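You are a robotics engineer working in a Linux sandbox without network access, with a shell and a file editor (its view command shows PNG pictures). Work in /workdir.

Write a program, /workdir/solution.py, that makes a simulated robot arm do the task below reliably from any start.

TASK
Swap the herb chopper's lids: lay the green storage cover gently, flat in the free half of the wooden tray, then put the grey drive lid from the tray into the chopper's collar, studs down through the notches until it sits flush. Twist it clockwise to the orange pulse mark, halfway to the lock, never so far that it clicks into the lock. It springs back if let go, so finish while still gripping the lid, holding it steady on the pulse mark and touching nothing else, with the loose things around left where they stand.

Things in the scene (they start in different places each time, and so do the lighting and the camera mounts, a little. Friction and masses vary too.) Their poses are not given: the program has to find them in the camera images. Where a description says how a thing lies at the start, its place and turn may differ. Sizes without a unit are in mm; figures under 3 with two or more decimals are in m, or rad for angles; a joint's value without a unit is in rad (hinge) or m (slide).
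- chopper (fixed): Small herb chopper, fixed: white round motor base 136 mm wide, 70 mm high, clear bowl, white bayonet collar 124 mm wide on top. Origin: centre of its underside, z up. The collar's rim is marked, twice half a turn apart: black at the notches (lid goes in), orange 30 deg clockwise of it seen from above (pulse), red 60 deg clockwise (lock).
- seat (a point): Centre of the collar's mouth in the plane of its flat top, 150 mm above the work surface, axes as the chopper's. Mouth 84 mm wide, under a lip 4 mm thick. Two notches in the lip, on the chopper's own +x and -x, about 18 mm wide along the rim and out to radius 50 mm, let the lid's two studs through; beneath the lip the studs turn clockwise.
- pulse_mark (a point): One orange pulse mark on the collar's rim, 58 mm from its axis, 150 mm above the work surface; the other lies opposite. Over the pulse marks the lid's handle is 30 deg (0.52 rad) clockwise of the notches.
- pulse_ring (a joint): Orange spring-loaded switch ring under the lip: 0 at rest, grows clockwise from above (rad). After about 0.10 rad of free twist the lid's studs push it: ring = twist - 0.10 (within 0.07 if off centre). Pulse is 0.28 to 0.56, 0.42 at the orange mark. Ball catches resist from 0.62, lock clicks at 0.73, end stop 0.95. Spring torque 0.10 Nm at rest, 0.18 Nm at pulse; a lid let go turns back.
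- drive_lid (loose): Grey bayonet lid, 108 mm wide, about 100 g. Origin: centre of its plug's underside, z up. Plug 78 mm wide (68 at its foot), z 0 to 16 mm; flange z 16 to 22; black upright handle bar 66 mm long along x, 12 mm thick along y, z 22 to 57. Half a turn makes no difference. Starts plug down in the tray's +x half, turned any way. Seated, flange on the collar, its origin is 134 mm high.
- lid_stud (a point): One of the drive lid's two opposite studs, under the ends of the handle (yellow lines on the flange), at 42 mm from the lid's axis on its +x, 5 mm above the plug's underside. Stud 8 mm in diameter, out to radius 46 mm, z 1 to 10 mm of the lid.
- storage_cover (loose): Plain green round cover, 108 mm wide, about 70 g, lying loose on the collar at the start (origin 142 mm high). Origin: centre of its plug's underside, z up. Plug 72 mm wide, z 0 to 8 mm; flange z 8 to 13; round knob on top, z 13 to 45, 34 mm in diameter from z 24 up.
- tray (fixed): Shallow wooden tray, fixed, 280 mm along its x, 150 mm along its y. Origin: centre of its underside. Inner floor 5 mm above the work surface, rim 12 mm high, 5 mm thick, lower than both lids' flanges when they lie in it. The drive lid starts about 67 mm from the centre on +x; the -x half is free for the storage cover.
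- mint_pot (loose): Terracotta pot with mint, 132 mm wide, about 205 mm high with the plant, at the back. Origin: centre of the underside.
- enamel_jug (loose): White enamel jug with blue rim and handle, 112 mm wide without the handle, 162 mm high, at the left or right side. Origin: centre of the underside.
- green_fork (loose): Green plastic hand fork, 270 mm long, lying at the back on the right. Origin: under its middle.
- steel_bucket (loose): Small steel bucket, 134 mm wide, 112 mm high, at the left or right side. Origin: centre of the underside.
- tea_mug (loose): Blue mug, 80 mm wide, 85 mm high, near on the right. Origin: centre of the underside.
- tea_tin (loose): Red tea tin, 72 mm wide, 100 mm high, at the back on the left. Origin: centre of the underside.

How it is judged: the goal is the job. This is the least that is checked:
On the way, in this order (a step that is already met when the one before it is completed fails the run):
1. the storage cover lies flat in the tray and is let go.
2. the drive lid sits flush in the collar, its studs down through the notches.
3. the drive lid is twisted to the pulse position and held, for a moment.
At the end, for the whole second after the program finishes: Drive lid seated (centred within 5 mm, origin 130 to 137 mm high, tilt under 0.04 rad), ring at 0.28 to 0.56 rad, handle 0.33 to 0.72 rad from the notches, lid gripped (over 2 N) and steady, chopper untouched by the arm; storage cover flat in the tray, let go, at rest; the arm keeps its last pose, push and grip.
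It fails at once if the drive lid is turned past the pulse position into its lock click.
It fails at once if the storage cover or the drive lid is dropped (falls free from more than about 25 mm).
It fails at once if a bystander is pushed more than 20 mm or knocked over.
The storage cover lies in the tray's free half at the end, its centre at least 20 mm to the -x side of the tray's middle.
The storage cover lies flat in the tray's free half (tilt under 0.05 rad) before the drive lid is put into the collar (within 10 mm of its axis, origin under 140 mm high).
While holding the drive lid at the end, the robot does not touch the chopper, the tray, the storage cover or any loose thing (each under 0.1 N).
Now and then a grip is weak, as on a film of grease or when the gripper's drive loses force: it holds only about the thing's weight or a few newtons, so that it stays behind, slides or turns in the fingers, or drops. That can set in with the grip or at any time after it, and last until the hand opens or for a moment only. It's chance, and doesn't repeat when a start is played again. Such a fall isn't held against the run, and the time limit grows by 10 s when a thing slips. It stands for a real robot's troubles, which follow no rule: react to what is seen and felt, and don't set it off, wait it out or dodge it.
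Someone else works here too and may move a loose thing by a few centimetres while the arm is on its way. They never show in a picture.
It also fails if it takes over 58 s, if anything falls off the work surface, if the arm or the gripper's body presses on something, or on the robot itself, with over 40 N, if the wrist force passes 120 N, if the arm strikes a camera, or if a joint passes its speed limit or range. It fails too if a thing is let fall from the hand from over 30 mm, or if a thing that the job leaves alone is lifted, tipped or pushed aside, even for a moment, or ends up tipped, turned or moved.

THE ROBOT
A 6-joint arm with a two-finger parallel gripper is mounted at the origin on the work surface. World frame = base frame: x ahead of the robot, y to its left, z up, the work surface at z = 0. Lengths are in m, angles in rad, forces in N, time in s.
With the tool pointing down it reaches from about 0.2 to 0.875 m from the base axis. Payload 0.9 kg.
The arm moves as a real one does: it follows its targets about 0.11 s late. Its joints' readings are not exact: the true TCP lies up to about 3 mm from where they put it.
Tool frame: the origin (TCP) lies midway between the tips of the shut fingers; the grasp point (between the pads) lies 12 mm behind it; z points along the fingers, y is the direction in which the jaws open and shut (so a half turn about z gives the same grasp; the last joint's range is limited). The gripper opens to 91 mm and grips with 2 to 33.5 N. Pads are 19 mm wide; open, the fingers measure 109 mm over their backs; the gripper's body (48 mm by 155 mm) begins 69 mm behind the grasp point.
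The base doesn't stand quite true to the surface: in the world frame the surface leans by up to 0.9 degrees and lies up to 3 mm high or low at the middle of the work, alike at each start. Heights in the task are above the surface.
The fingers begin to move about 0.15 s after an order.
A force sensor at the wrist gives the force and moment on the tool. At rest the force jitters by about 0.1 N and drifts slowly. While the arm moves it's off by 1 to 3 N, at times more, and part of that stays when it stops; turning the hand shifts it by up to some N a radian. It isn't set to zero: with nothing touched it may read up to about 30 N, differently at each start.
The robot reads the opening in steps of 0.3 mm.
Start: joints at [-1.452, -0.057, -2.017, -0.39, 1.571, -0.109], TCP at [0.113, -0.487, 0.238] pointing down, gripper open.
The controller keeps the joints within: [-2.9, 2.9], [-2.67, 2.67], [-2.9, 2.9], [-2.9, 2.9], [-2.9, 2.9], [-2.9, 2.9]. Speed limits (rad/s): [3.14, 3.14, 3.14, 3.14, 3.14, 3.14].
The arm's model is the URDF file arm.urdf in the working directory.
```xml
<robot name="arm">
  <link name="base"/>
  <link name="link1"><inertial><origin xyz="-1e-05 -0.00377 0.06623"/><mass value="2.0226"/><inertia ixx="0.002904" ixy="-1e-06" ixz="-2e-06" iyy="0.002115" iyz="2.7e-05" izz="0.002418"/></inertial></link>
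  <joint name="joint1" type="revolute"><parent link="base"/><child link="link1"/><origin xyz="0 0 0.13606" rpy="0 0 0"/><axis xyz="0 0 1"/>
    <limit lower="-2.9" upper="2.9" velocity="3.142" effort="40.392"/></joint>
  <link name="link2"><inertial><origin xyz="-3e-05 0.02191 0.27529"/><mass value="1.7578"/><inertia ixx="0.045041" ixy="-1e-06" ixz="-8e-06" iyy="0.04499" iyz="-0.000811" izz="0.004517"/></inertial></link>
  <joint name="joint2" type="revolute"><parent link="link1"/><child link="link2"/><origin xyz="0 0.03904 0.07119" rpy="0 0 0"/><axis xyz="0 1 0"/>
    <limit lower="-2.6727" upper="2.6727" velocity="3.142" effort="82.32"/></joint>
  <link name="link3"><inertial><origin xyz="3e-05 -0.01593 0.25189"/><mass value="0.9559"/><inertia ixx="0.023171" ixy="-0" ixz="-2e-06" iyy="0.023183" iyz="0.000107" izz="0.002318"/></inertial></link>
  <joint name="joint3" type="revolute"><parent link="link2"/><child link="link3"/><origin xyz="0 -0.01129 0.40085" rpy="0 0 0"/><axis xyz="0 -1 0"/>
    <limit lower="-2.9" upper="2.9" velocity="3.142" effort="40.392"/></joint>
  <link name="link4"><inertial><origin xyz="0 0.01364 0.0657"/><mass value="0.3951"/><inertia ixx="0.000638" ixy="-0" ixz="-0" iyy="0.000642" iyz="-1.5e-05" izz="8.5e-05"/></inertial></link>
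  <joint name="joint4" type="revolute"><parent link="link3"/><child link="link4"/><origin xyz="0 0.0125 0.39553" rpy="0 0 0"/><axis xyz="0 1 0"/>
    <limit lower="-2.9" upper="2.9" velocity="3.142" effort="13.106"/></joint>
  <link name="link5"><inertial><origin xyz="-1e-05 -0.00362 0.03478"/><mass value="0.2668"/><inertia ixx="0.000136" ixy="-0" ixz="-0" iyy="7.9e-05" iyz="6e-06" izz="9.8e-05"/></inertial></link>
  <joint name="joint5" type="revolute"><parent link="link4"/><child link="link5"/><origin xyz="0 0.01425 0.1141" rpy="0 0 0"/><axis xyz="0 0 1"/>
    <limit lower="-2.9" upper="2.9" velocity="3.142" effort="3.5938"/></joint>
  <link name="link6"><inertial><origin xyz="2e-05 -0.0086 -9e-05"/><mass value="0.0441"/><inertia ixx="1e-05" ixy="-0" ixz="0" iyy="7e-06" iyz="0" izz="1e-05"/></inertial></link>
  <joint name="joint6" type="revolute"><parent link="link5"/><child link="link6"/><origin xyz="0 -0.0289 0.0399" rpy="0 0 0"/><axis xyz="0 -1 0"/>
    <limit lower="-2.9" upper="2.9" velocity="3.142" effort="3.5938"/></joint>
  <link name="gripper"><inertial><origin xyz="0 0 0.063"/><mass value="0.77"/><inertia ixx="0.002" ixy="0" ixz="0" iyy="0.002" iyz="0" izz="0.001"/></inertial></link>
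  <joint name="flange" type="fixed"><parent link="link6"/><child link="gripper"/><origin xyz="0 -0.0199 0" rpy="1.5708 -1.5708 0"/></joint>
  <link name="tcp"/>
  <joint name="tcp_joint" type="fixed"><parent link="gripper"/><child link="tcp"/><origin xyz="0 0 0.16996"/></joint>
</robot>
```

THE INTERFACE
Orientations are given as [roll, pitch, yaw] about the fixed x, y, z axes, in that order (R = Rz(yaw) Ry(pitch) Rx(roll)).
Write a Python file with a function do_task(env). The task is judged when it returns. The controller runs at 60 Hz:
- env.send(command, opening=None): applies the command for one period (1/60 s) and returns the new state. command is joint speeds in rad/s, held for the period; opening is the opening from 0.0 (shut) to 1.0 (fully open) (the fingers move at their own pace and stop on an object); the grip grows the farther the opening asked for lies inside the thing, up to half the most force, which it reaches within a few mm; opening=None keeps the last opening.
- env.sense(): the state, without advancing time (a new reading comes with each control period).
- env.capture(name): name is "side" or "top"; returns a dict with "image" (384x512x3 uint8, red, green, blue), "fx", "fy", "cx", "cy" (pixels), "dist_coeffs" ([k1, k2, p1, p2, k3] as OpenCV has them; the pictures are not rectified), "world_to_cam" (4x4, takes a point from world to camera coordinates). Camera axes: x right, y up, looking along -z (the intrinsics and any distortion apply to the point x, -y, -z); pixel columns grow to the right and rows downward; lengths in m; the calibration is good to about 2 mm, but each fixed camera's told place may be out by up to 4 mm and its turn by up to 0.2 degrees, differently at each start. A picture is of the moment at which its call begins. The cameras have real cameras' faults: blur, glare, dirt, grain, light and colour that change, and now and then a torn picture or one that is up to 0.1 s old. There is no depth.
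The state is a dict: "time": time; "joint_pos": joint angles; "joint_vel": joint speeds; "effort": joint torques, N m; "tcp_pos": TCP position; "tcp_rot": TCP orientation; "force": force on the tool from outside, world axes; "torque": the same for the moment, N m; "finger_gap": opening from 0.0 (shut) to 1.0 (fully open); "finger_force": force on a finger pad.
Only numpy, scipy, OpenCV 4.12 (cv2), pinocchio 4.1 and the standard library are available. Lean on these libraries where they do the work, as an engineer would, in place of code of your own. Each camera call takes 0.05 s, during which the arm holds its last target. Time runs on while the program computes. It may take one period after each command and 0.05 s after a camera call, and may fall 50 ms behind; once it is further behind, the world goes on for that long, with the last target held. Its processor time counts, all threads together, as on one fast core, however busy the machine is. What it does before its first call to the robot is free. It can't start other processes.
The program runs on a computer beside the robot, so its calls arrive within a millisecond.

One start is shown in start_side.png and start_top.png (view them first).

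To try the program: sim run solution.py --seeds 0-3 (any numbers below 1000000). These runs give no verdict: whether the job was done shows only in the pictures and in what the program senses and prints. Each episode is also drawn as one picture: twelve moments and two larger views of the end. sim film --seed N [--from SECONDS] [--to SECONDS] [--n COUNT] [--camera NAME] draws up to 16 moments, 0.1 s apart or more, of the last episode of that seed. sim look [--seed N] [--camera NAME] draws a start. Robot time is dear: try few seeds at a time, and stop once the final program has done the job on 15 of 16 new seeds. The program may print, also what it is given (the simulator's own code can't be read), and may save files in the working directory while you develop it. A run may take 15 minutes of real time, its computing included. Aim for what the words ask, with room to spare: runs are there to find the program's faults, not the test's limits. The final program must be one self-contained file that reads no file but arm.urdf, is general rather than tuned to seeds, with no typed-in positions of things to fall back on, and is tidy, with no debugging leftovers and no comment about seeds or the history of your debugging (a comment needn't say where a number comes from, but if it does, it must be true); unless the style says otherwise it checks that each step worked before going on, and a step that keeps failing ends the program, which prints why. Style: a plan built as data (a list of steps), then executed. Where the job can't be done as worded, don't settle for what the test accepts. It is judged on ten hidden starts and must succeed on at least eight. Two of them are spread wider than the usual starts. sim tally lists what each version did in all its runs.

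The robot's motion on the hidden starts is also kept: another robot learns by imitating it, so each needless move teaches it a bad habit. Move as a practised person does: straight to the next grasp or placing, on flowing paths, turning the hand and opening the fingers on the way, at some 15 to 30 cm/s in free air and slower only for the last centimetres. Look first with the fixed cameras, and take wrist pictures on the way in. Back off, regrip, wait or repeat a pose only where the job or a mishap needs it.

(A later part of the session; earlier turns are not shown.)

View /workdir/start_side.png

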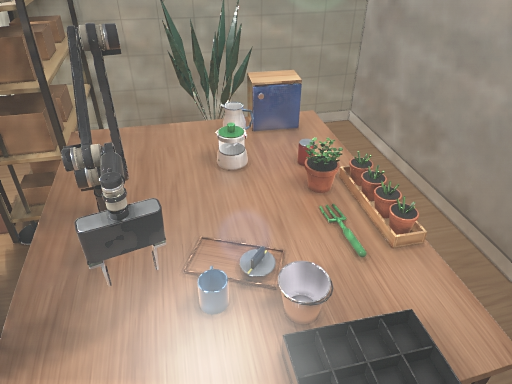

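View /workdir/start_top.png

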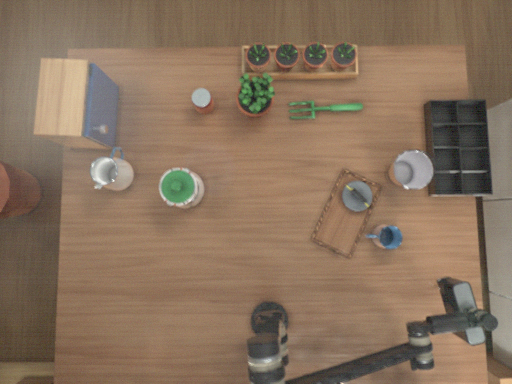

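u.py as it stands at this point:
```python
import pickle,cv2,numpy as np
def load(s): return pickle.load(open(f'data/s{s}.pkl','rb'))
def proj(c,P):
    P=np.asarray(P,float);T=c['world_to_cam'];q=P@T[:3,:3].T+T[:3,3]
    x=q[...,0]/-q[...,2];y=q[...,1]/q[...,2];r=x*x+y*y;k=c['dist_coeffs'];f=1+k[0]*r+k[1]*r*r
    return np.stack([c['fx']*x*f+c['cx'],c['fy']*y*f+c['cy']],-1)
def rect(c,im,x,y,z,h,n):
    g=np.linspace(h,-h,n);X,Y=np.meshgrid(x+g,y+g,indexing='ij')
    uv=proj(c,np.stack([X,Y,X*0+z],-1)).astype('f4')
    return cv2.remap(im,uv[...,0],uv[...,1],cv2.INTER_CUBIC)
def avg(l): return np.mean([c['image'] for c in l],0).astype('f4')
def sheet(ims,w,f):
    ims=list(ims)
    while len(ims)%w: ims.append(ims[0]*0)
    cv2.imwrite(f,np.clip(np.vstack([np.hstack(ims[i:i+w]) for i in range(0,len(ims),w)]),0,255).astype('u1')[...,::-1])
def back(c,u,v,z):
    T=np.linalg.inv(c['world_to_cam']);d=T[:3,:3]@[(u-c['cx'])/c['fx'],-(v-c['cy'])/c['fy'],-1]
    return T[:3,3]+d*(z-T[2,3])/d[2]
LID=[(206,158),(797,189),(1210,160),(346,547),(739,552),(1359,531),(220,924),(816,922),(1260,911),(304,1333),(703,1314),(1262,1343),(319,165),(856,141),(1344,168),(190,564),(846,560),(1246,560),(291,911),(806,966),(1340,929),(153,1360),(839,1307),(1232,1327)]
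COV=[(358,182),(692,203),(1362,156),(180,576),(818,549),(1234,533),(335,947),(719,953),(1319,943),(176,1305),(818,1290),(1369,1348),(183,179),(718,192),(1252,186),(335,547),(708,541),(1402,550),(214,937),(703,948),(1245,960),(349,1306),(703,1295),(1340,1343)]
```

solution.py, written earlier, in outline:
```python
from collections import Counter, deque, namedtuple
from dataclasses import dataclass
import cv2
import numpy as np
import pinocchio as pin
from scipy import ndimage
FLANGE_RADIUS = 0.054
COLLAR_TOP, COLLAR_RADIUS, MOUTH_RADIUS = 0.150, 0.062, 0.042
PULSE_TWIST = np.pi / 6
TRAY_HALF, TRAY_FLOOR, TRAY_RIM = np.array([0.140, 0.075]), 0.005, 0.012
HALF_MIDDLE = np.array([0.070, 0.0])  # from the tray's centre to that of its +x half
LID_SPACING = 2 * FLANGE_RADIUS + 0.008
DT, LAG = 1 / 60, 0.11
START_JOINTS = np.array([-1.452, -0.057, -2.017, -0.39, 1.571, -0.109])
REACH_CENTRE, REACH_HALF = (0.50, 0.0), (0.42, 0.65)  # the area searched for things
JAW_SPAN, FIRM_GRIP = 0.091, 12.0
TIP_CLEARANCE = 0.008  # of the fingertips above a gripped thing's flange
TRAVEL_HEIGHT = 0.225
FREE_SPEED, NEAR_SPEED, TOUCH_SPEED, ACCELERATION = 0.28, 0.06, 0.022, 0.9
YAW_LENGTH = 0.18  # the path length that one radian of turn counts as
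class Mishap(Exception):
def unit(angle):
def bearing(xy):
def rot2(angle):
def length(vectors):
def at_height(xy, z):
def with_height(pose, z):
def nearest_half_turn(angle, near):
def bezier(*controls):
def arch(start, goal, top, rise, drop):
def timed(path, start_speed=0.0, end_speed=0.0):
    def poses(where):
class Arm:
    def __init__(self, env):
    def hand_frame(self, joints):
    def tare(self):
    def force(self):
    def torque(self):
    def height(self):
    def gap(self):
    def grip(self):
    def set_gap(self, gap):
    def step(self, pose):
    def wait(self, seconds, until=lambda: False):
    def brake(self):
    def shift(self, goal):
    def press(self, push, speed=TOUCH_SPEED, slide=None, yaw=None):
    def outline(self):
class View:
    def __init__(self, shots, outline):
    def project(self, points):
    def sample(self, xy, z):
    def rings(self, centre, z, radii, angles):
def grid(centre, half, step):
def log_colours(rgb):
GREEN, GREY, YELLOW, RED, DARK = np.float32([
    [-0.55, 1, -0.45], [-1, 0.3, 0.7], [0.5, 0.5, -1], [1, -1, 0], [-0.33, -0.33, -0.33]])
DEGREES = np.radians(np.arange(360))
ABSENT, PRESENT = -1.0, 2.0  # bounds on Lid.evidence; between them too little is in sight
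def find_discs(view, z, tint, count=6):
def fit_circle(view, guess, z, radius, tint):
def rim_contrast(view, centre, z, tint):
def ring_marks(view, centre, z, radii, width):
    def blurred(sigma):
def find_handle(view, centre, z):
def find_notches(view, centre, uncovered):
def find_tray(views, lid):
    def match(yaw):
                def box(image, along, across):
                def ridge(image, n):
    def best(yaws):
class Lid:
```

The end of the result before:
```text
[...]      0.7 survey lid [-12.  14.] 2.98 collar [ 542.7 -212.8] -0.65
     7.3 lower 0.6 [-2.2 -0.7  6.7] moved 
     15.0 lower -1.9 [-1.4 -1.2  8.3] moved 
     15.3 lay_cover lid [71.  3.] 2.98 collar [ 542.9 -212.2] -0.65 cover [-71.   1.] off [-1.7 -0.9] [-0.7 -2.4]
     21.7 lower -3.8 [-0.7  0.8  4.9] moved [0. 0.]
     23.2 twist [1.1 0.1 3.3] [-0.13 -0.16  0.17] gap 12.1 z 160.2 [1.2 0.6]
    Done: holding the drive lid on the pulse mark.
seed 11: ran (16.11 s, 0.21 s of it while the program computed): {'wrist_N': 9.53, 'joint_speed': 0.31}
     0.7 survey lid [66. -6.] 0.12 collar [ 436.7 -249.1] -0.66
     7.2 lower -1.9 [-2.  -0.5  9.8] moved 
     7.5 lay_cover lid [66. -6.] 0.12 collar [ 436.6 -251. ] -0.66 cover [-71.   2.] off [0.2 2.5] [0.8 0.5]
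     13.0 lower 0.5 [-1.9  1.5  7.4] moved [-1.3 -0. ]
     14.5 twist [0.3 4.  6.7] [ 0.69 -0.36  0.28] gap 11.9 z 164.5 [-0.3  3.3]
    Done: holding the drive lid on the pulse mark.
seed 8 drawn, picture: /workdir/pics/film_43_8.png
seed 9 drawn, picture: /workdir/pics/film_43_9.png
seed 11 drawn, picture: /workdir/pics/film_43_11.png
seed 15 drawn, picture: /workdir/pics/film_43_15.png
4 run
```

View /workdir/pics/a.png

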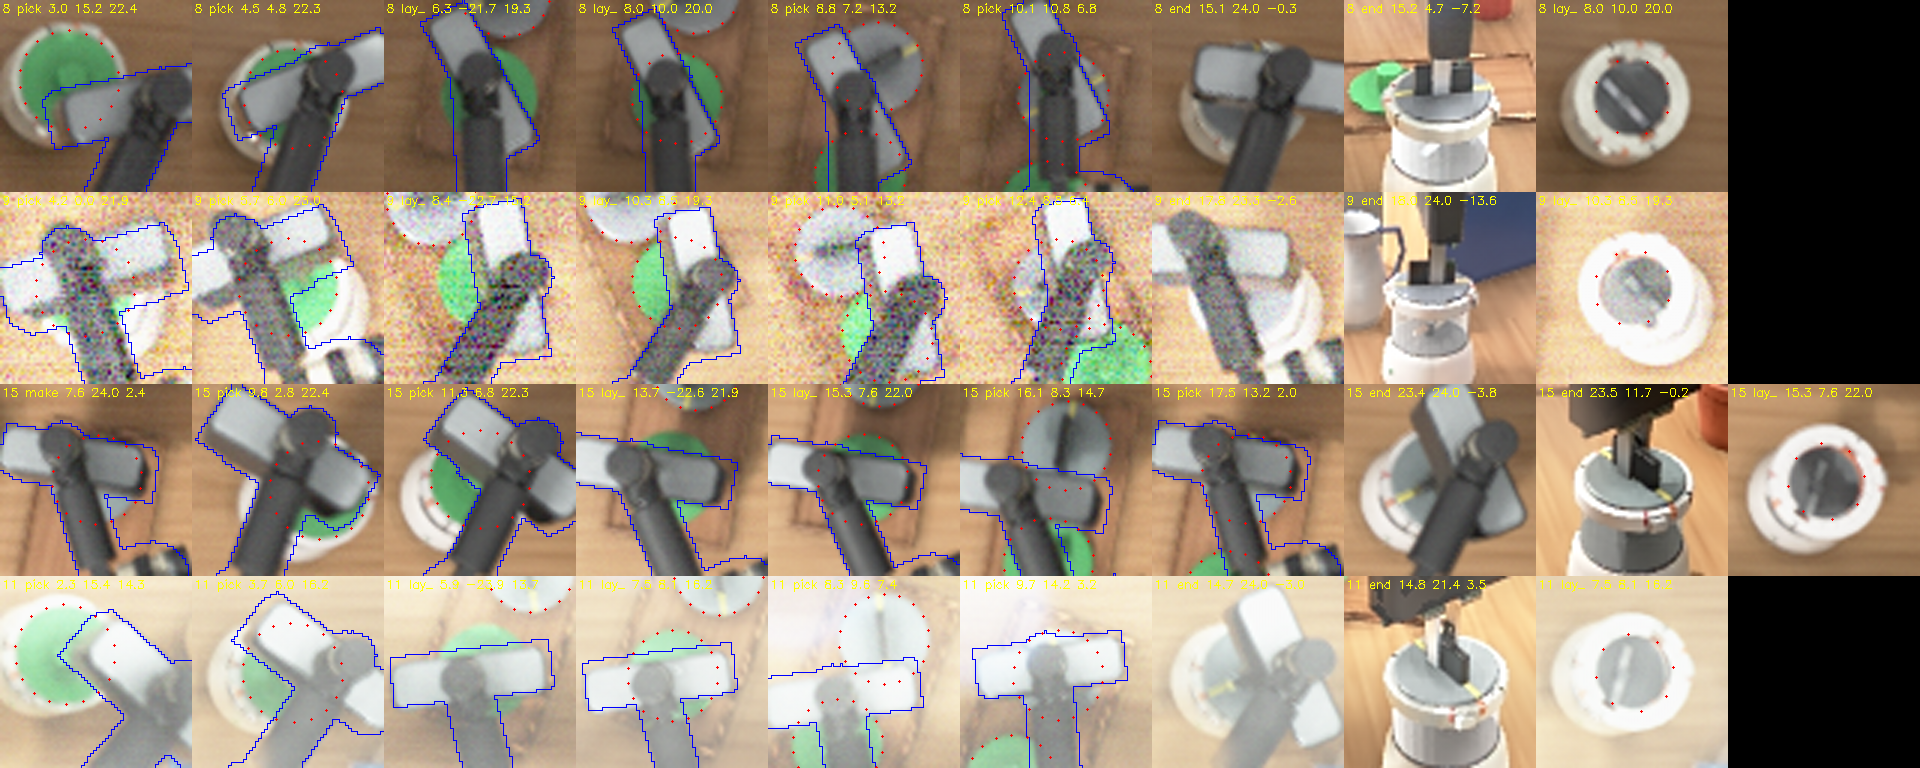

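```bash
cd /workdir; cat > lg.py <<'E'
import sys,pickle,numpy as np
np.set_printoptions(precision=2,suppress=True,linewidth=200)
L,V=pickle.load(open(f'runs/r{sys.argv[1]}.pkl','rb'));a,b,k=float(sys.argv[2]),float(sys.argv[3]),int(sys.argv[4])
for t,p,s,f,m in [l for l in L if a<l[2]['time']<b][::k]: print(t[:5],'%.2f'%s['time'],(p*1000).round(1),((s['tcp_pos']-p[:3])*1000).round(1),f.round(1),m,'%.1f %.1f'%(s['finger_gap']*91,s['finger_force']))
E
python3 lg.py 9 15 18 5; echo; python3 lg.py 11 6.3 7.7 3;echo;  python3 lg.py 11 12.4 15 5;python3 lg.py 15 16.6 17.8 6
python3 - <<'E'
from u import *
from solution import *
A=[];B=[]
for s in(8,9,15,11):
    L,V=pickle.load(open(f'runs/r{s}.pkl','rb'))
    for x,o in(([v for v in V if v[0]=='lay_cover'][-1],A),(V[-1],B)):
        v=View.__new__(View);v.__dict__=dict(x[2],image=x[2]['image'].astype('f4'))
        im=v.sample(grid(0,(.08,.08),.0004)@rot2(V[-1][6]).T+V[-1][5],.15 if o is A else .154)[0].copy();im[:12,200]=0;im[-12:,200]=0;o.append(im)
        if o is A: cv2.circle(im,(200,200),105,(255,0,0))
sheet(A+B,4,'pics/b.png')
E
```

View /workdir/pics/b.png

```text
seat_ 15.02 [599.5 288.1 186.9 436.3] [-1.7 -0.9  6.5] [ 1.9  1.8 -1.7] [-0.19 -0.07  0.22] 11.9 16.7
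seat_ 15.10 [599.5 288.1 183.2 436.3] [-0.5 -0.1  5.5] [-0.2 -0.1 -0.5] [-0.04 -0.01  0.01] 11.9 16.7
seat_ 15.18 [599.5 288.1 180.2 436.3] [-0.2 -0.3  4.1] [-0.3 -0.6 -0.2] [-0.04  0.02  0.  ] 11.9 16.7
seat_ 15.27 [599.5 288.1 177.7 436.3] [ 0.1 -0.8  3.4] [-0.1 -0.5 -0.6] [-0.03  0.01 -0.01] 11.9 16.7
seat_ 15.35 [599.5 288.1 175.6 436.3] [ 0.5 -1.5  2.8] [-0.5 -0.5 -0.5] [-0.04  0.01 -0.  ] 11.9 16.7
seat_ 15.43 [599.5 288.  173.7 436.3] [ 0.9 -2.4  2.4] [-0.4 -0.8 -0.5] [-0.04  0.01  0.  ] 11.9 16.7
seat_ 15.52 [599.5 288.  171.9 436.3] [ 0.6 -1.8  2.2] [-0.6 -0.5 -0.3] [-0.04  0.02  0.  ] 11.9 16.7
seat_ 15.60 [599.5 288.  170.  436.3] [ 0.4 -1.4  2.2] [-0.3 -0.5 -0. ] [-0.05  0.01 -0.01] 11.9 16.7
seat_ 15.68 [599.5 288.  168.2 436.3] [ 0.2 -1.1  2.2] [-0.3 -0.5 -0.2] [-0.05  0.01  0.01] 11.9 16.7
seat_ 15.77 [599.5 288.  166.4 436.3] [ 0.1 -0.8  2.1] [-0.6 -0.7  0.1] [-0.04  0.01 -0.  ] 11.9 16.7
seat_ 15.85 [599.5 288.  164.6 436.3] [ 0.  -0.6  2.1] [-0.4 -0.6  0.1] [-0.05  0.01 -0.01] 11.9 16.7
seat_ 15.93 [599.5 288.  162.7 436.3] [ 0.1 -0.5  2.2] [-1.4 -1.1  2. ] [-0.06  0.04  0.01] 11.9 16.7
seat_ 16.02 [599.5 288.  161.9 436.3] [ 0.9 -0.1  2.9] [-1.  -0.8  3.2] [-0.05 -0.    0.  ] 11.9 16.7
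seat_ 16.10 [599.3 287.9 161.7 436.3] [1.3 0.2 2.9] [-1.4 -0.7  4.4] [-0.07  0.    0.01] 11.9 16.7
twist 16.18 [599.1 287.8 161.7 435.9] [1.5 0.4 2.8] [-1.2 -1.1  5.4] [-0.13 -0.07  0.  ] 11.9 16.7
twist 16.27 [599.  287.7 162.1 422.1] [1.7 0.5 2.4] [-1.2 -0.9  6.8] [-0.12 -0.06  0.01] 11.9 16.7
twist 16.35 [598.9 287.6 162.5 391.4] [1.7 0.6 2. ] [-0.3 -0.6  6.4] [-0.04 -0.2   0.06] 11.9 16.7
twist 16.43 [598.9 287.6 163.  347.2] [1.6 0.7 1.5] [-0.9 -0.6  6.6] [-0.11 -0.12  0.07] 11.9 16.7
twist 16.52 [598.9 287.6 163.5 292.9] [1.6 0.6 1. ] [-1.1 -1.1  7.1] [-0.14 -0.06  0.1 ] 11.9 16.7
twist 16.60 [598.8 287.5 163.9 232.1] [1.5 0.4 0.6] [ 0.2 -1.6  5.6] [-0.24 -0.26  0.18] 11.9 16.8
twist 16.68 [599.1 287.  164.1 168.1] [1.5 0.1 0.4] [ 2.  -2.2  4.8] [-0.28 -0.58  0.23] 11.9 16.8
twist 16.77 [599.6 286.5 164.3 104.5] [1.2 0.  0.3] [ 1.7 -2.9  5.6] [-0.33 -0.54  0.24] 11.9 16.8
twist 16.85 [600.1 285.7 164.6  44.7] [ 1.  -0.  -0.1] [ 1.8 -3.   6. ] [-0.39 -0.45  0.26] 11.9 16.8
twist 16.93 [600.5 284.8 164.9  -7.9] [ 0.8  0.  -0.3] [ 1.4 -3.4  5.4] [-0.43 -0.35  0.28] 11.9 16.8
twist 17.02 [600.7 283.9 165.1 -49.7] [ 0.7  0.1 -0.6] [ 0.9 -2.5  5.2] [-0.3  -0.29  0.28] 11.9 16.8
twist 17.10 [600.9 283.4 165.2 -77.3] [ 0.6  0.2 -0.7] [ 1.  -2.   4.7] [-0.24 -0.3   0.28] 11.9 16.8
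twist 17.18 [601.1 283.1 165.4 -87.3] [ 0.4  0.3 -0.8] [ 1.  -1.8  4.6] [-0.21 -0.32  0.28] 11.9 16.8
twist 17.27 [601.1 283.1 165.4 -87.3] [ 0.3  0.2 -0.8] [ 2.1 -1.1  3.7] [-0.12 -0.52  0.28] 11.9 16.8
twist 17.35 [601.1 283.1 165.4 -87.3] [ 0.3  0.1 -0.8] [ 3.1 -1.   3. ] [-0.04 -0.73  0.25] 11.9 16.8
twist 17.43 [601.1 283.1 165.4 -87.3] [ 0.2  0.  -0.8] [ 3.7 -0.6  2.8] [-0.03 -0.8   0.25] 11.9 16.8
twist 17.52 [601.1 283.1 165.4 -87.3] [ 0.  -0.1 -0.7] [ 3.3 -0.7  2.6] [-0.05 -0.71  0.23] 11.9 16.8
twist 17.60 [601.1 283.1 165.4 -87.3] [-0.1 -0.1 -0.7] [ 3.  -0.7  2.6] [-0.07 -0.64  0.23] 11.9 16.8
twist 17.68 [601.1 283.1 165.4 -87.3] [-0.2 -0.2 -0.6] [ 2.7 -0.9  2.3] [-0.11 -0.56  0.23] 11.9 16.8

lay_c 6.31 [344.4 158.5  40.5 122.2] [ 0.4 -1.   5.6] [-0.1  0.  -0.5] [0.02 0.   0.  ] 33.3 16.8
lay_c 6.36 [344.4 158.5  39.1 122.2] [ 0.5 -1.3  4.2] [-0.1 -0.3 -0.2] [-0.01  0.   -0.  ] 33.3 16.7
lay_c 6.41 [344.4 158.5  37.8 122.2] [ 0.8 -2.   3.4] [ 0.   0.1 -0.1] [ 0.01 -0.   -0.  ] 33.3 16.7
lay_c 6.46 [344.4 158.5  36.7 122.2] [ 1.  -2.5  2.9] [ 0.  -0.6 -0.4] [-0.05 -0.02  0.  ] 33.3 16.8
lay_c 6.51 [344.4 158.5  35.6 122.2] [ 0.8 -1.9  2.7] [-0.2  0.3 -0.2] [-0.01  0.   -0.  ] 33.3 16.8
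lay_c 6.56 [344.4 158.5  34.5 122.2] [ 0.5 -1.4  2.5] [-0.   0.1  0.1] [-0.01  0.   -0.01] 33.3 16.8
lay_c 6.61 [344.4 158.5  33.4 122.2] [ 0.3 -0.9  2.4] [-0.1  0.2  0.1] [-0.01 -0.01 -0.  ] 33.3 16.7
lay_c 6.66 [344.4 158.5  32.3 122.2] [ 0.2 -0.6  2.3] [-0.2  0.2 -0. ] [-0.01 -0.01 -0.  ] 33.3 16.8
lay_c 6.71 [344.4 158.5  31.2 122.2] [ 0.1 -0.5  2.3] [ 0.3  0.1 -0.5] [-0.01  0.01  0.  ] 33.3 16.8
lay_c 6.76 [344.4 158.5  30.2 122.2] [ 0.  -0.4  2.2] [ 0.   0.3 -0. ] [0.   0.01 0.  ] 33.3 16.8
lay_c 6.81 [344.4 158.5  29.1 122.2] [-0.  -0.4  2.2] [ 0.1  0.4 -0.2] [-0.01  0.01  0.  ] 33.3 16.8
lay_c 6.86 [344.4 158.5  28.  122.2] [-0.1 -0.5  2.2] [ 0.   0.2 -0. ] [0.01 0.   0.01] 33.3 16.8
lay_c 6.91 [344.4 158.5  26.9 122.2] [-0.1 -0.5  2.1] [ 0.4 -0.1  0.2] [ 0.   -0.01 -0.  ] 33.3 16.7
lay_c 6.96 [344.4 158.5  25.9 122.2] [-0.1 -0.6  2. ] [0.4 0.  0. ] [-0.01 -0.   -0.01] 33.3 16.8
lay_c 7.01 [344.4 158.5  24.8 122.2] [-0.1 -0.5  2. ] [-0.1  0.1  0.2] [-0.   -0.    0.01] 33.3 16.7
lay_c 7.06 [344.4 158.5  23.8 122.2] [-0.2 -0.5  2. ] [-0.1  0.1  0.1] [-0.01 -0.01 -0.01] 33.3 16.7
lay_c 7.11 [344.4 158.5  22.7 122.2] [-0.2 -0.4  2. ] [-0.2 -0.   0.1] [ 0. -0.  0.] 33.3 16.7
lay_c 7.16 [344.3 158.5  22.1 122.2] [ 0.4 -0.1  2.1] [-1.  -0.   5.8] [-0.2   0.12  0.  ] 33.3 16.7
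lay_c 7.21 [344.3 158.5  22.4 122.2] [1.3 0.2 1.7] [-2.  -0.6 10.5] [-0.29  0.29 -0.01] 33.3 16.8
pick 7.51 [344.3 158.5  22.9 122.2] [ 0.  -0.2 -0.5] [ 0.7  0.2 -2.7] [ 0.11 -0.09 -0.  ] 51.7 0.0
pick 7.56 [344.3 158.5  24.4 122.2] [-0.2 -0.2 -2.1] [ 1.   0.2 -2.6] [ 0.11 -0.12 -0.  ] 58.9 0.0
pick 7.61 [344.3 158.5  28.5 122.2] [-0.8 -0.3 -6. ] [ 0.7  0.1 -3.5] [ 0.1 -0.1 -0. ] 62.3 0.0
pick 7.66 [344.3 158.5  34.8 122.2] [ -1.5  -0.6 -10.7] [ 0.9  0.5 -3.2] [ 0.1  -0.11 -0.  ] 62.8 0.0

seat_ 12.41 [ 436.8 -248.5  170.5 -663.2] [-0.1  0.2  2.2] [-0.3  0.7  0.1] [ 0.06 -0.01 -0.  ] 11.9 16.7
seat_ 12.49 [ 436.8 -248.5  168.7 -663.2] [-0.1  0.2  2.1] [-0.5  0.5  0. ] [ 0.06 -0.   -0.  ] 11.9 16.7
seat_ 12.57 [ 436.8 -248.5  166.8 -663.2] [-0.2  0.2  2.1] [-0.3  0.5 -0.2] [ 0.05 -0.   -0.  ] 11.9 16.7
seat_ 12.66 [ 436.8 -248.5  165.  -663.2] [-0.2  0.1  2.1] [-0.6  0.8 -0.4] [ 0.05 -0.   -0.  ] 11.9 16.7
seat_ 12.74 [ 436.8 -248.5  163.2 -663.2] [-0.2  0.1  2.1] [-0.3  0.6 -0.3] [ 0.05 -0.01 -0.01] 11.9 16.7
seat_ 12.82 [ 436.7 -248.5  162.1 -663.2] [ 0.6 -0.2  2.5] [-1.1  1.1  4.2] [ 0.23  0.25 -0.01] 11.9 16.7
seat_ 12.91 [ 436.1 -248.   162.2 -663.2] [ 1.8 -0.6  2.3] [-2.5  1.7  6.8] [ 0.37  0.44 -0.01] 11.9 16.7
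twist 12.99 [ 435.6 -247.6  162.6 -663.2] [ 2.4 -0.9  1.9] [-1.2  1.   6.7] [ 0.27  0.3  -0.01] 11.9 16.7
twist 13.07 [ 435.6 -247.6  162.9 -673.2] [ 2.3 -0.8  1.6] [0.4 0.3 5. ] [0.05 0.   0.  ] 11.9 16.7
twist 13.16 [ 435.6 -247.6  163.2 -700.8] [ 1.9 -0.8  1.4] [-0.2  0.2  6.1] [0.1  0.06 0.03] 11.9 16.7
twist 13.24 [ 435.6 -247.6  163.5 -742.6] [ 1.5 -0.6  1. ] [-0.8  0.5  6.4] [0.11 0.06 0.04] 11.9 16.7
twist 13.32 [ 435.6 -247.6  163.9 -795.2] [ 1.3 -0.4  0.6] [0.1 0.3 5. ] [ 0.07 -0.    0.07] 11.9 16.7
twist 13.41 [ 435.6 -247.6  164.  -855. ] [2.1 1.3 0.5] [1.3 2.8 4.9] [ 0.3  -0.22  0.17] 11.9 16.8
twist 13.49 [ 436.  -247.1  164.1 -918.6] [1.8 1.1 0.5] [2.  1.1 4.6] [ 0.16 -0.41  0.16] 11.9 16.8
twist 13.57 [ 436.4 -246.9  164.2 -982.5] [1.6 1.3 0.4] [2.4 0.9 4.2] [ 0.13 -0.5   0.16] 11.9 16.8
twist 13.66 [  437.   -246.7   164.2 -1043.4] [1.3 1.5 0.3] [2.7 0.9 4.3] [ 0.14 -0.55  0.17] 11.9 16.8
twist 13.74 [  437.6  -246.4   164.3 -1097.7] [1.  1.7 0.3] [2.4 1.1 3.8] [ 0.15 -0.57  0.15] 11.9 16.8
twist 13.82 [  438.   -246.1   164.2 -1141.9] [0.8 1.8 0.4] [1.5 1.4 3.5] [ 0.09 -0.48  0.15] 11.9 16.8
twist 13.91 [  438.4  -245.9   164.1 -1172.6] [0.7 1.8 0.4] [2.  0.9 3.7] [ 0.1  -0.43  0.15] 11.9 16.8
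twist 13.99 [  438.6  -245.7   164.1 -1186.4] [0.8 1.8 0.5] [1.1 1.  4.3] [ 0.11 -0.33  0.16] 11.9 16.8
twist 14.07 [  438.6  -245.7   164.1 -1186.8] [0.9 1.8 0.4] [0.8 1.6 4.8] [ 0.25 -0.37  0.19] 11.9 16.8
twist 14.16 [  438.6  -245.7   164.1 -1186.8] [0.9 1.7 0.4] [0.6 2.4 5.3] [ 0.42 -0.39  0.27] 11.9 16.8
twist 14.24 [  438.6  -245.7   164.1 -1186.8] [0.9 1.7 0.4] [0.6 3.5 6.1] [ 0.58 -0.38  0.26] 11.9 16.9
twist 14.32 [  438.6  -245.7   164.1 -1186.8] [0.9 1.6 0.4] [0.4 4.  6.4] [ 0.69 -0.36  0.28] 11.9 16.9
twist 14.41 [  438.6  -245.7   164.1 -1186.8] [0.9 1.6 0.4] [0.3 4.  6.5] [ 0.7  -0.36  0.27] 11.9 16.9
twist 14.49 [  438.6  -245.7   164.1 -1186.8] [0.9 1.6 0.4] [0.3 4.  6.6] [ 0.7  -0.36  0.27] 11.9 16.9
pick 16.62 [ 569.6  252.5   54.  -157.1] [-1.8 -0.1  7.2] [ 0.5  0.4 -3.1] [ 0.12 -0.11  0.01] 48.1 0.0
pick 16.72 [ 569.6  252.5   45.8 -157.1] [-0.2  0.3  8.8] [-0.2  0.2  0.7] [ 0.01  0.01 -0.  ] 48.1 0.0
pick 16.82 [ 569.6  252.5   38.  -157.1] [0.3 0.4 8.7] [-0.2 -0.4  0.5] [0.01 0.04 0.02] 48.1 0.0
pick 16.92 [ 569.6  252.5   35.  -157.1] [-0.2  0.1  3.8] [-0.9 -0.3 -0.2] [ 0.01  0.03 -0.01] 48.1 0.0
pick 17.02 [ 569.6  252.5   35.  -157.1] [-0.4 -0.1  0.3] [-0.5 -0.   0.2] [ 0.02  0.04 -0.  ] 48.1 0.0
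pick 17.12 [ 569.6  252.5   35.  -157.1] [-0.1 -0.1  0. ] [-0.3 -0.   0.2] [-0.    0.03  0.01] 47.6 0.0
pick 17.22 [ 569.6  252.5   35.  -157.1] [-0.1 -0.1  0.1] [-0.4 -0.   0.2] [ 0.01  0.02 -0.  ] 36.4 0.0
pick 17.32 [ 569.6  252.5   35.  -157.1] [-0.  -0.2  0.1] [-0.3 -0.   0.2] [ 0.    0.04 -0.01] 22.2 0.0
pick 17.42 [ 569.6  252.5   35.  -157.1] [-0.  -0.2  0.1] [-0.4 -0.1  0.4] [0.01 0.03 0.01] 11.9 16.7
seat_ 17.57 [ 569.6  252.5   36.5 -157.1] [-0.  -0.2 -1.5] [ 0.2  0.  -0.1] [ 0.   -0.03 -0.01] 11.9 16.7
seat_ 17.67 [ 569.6  252.5   45.1 -157.1] [-0.9 -0.5 -9.8] [-0.3  0.3 -1.7] [-0.    0.01  0.  ] 11.9 16.7
seat_ 17.77 [ 569.5  252.    63.1 -157.6] [ -2.6  -0.6 -20.8] [-0.1  0.1 -2.4] [-0.01  0.02  0.  ] 11.9 16.7
```

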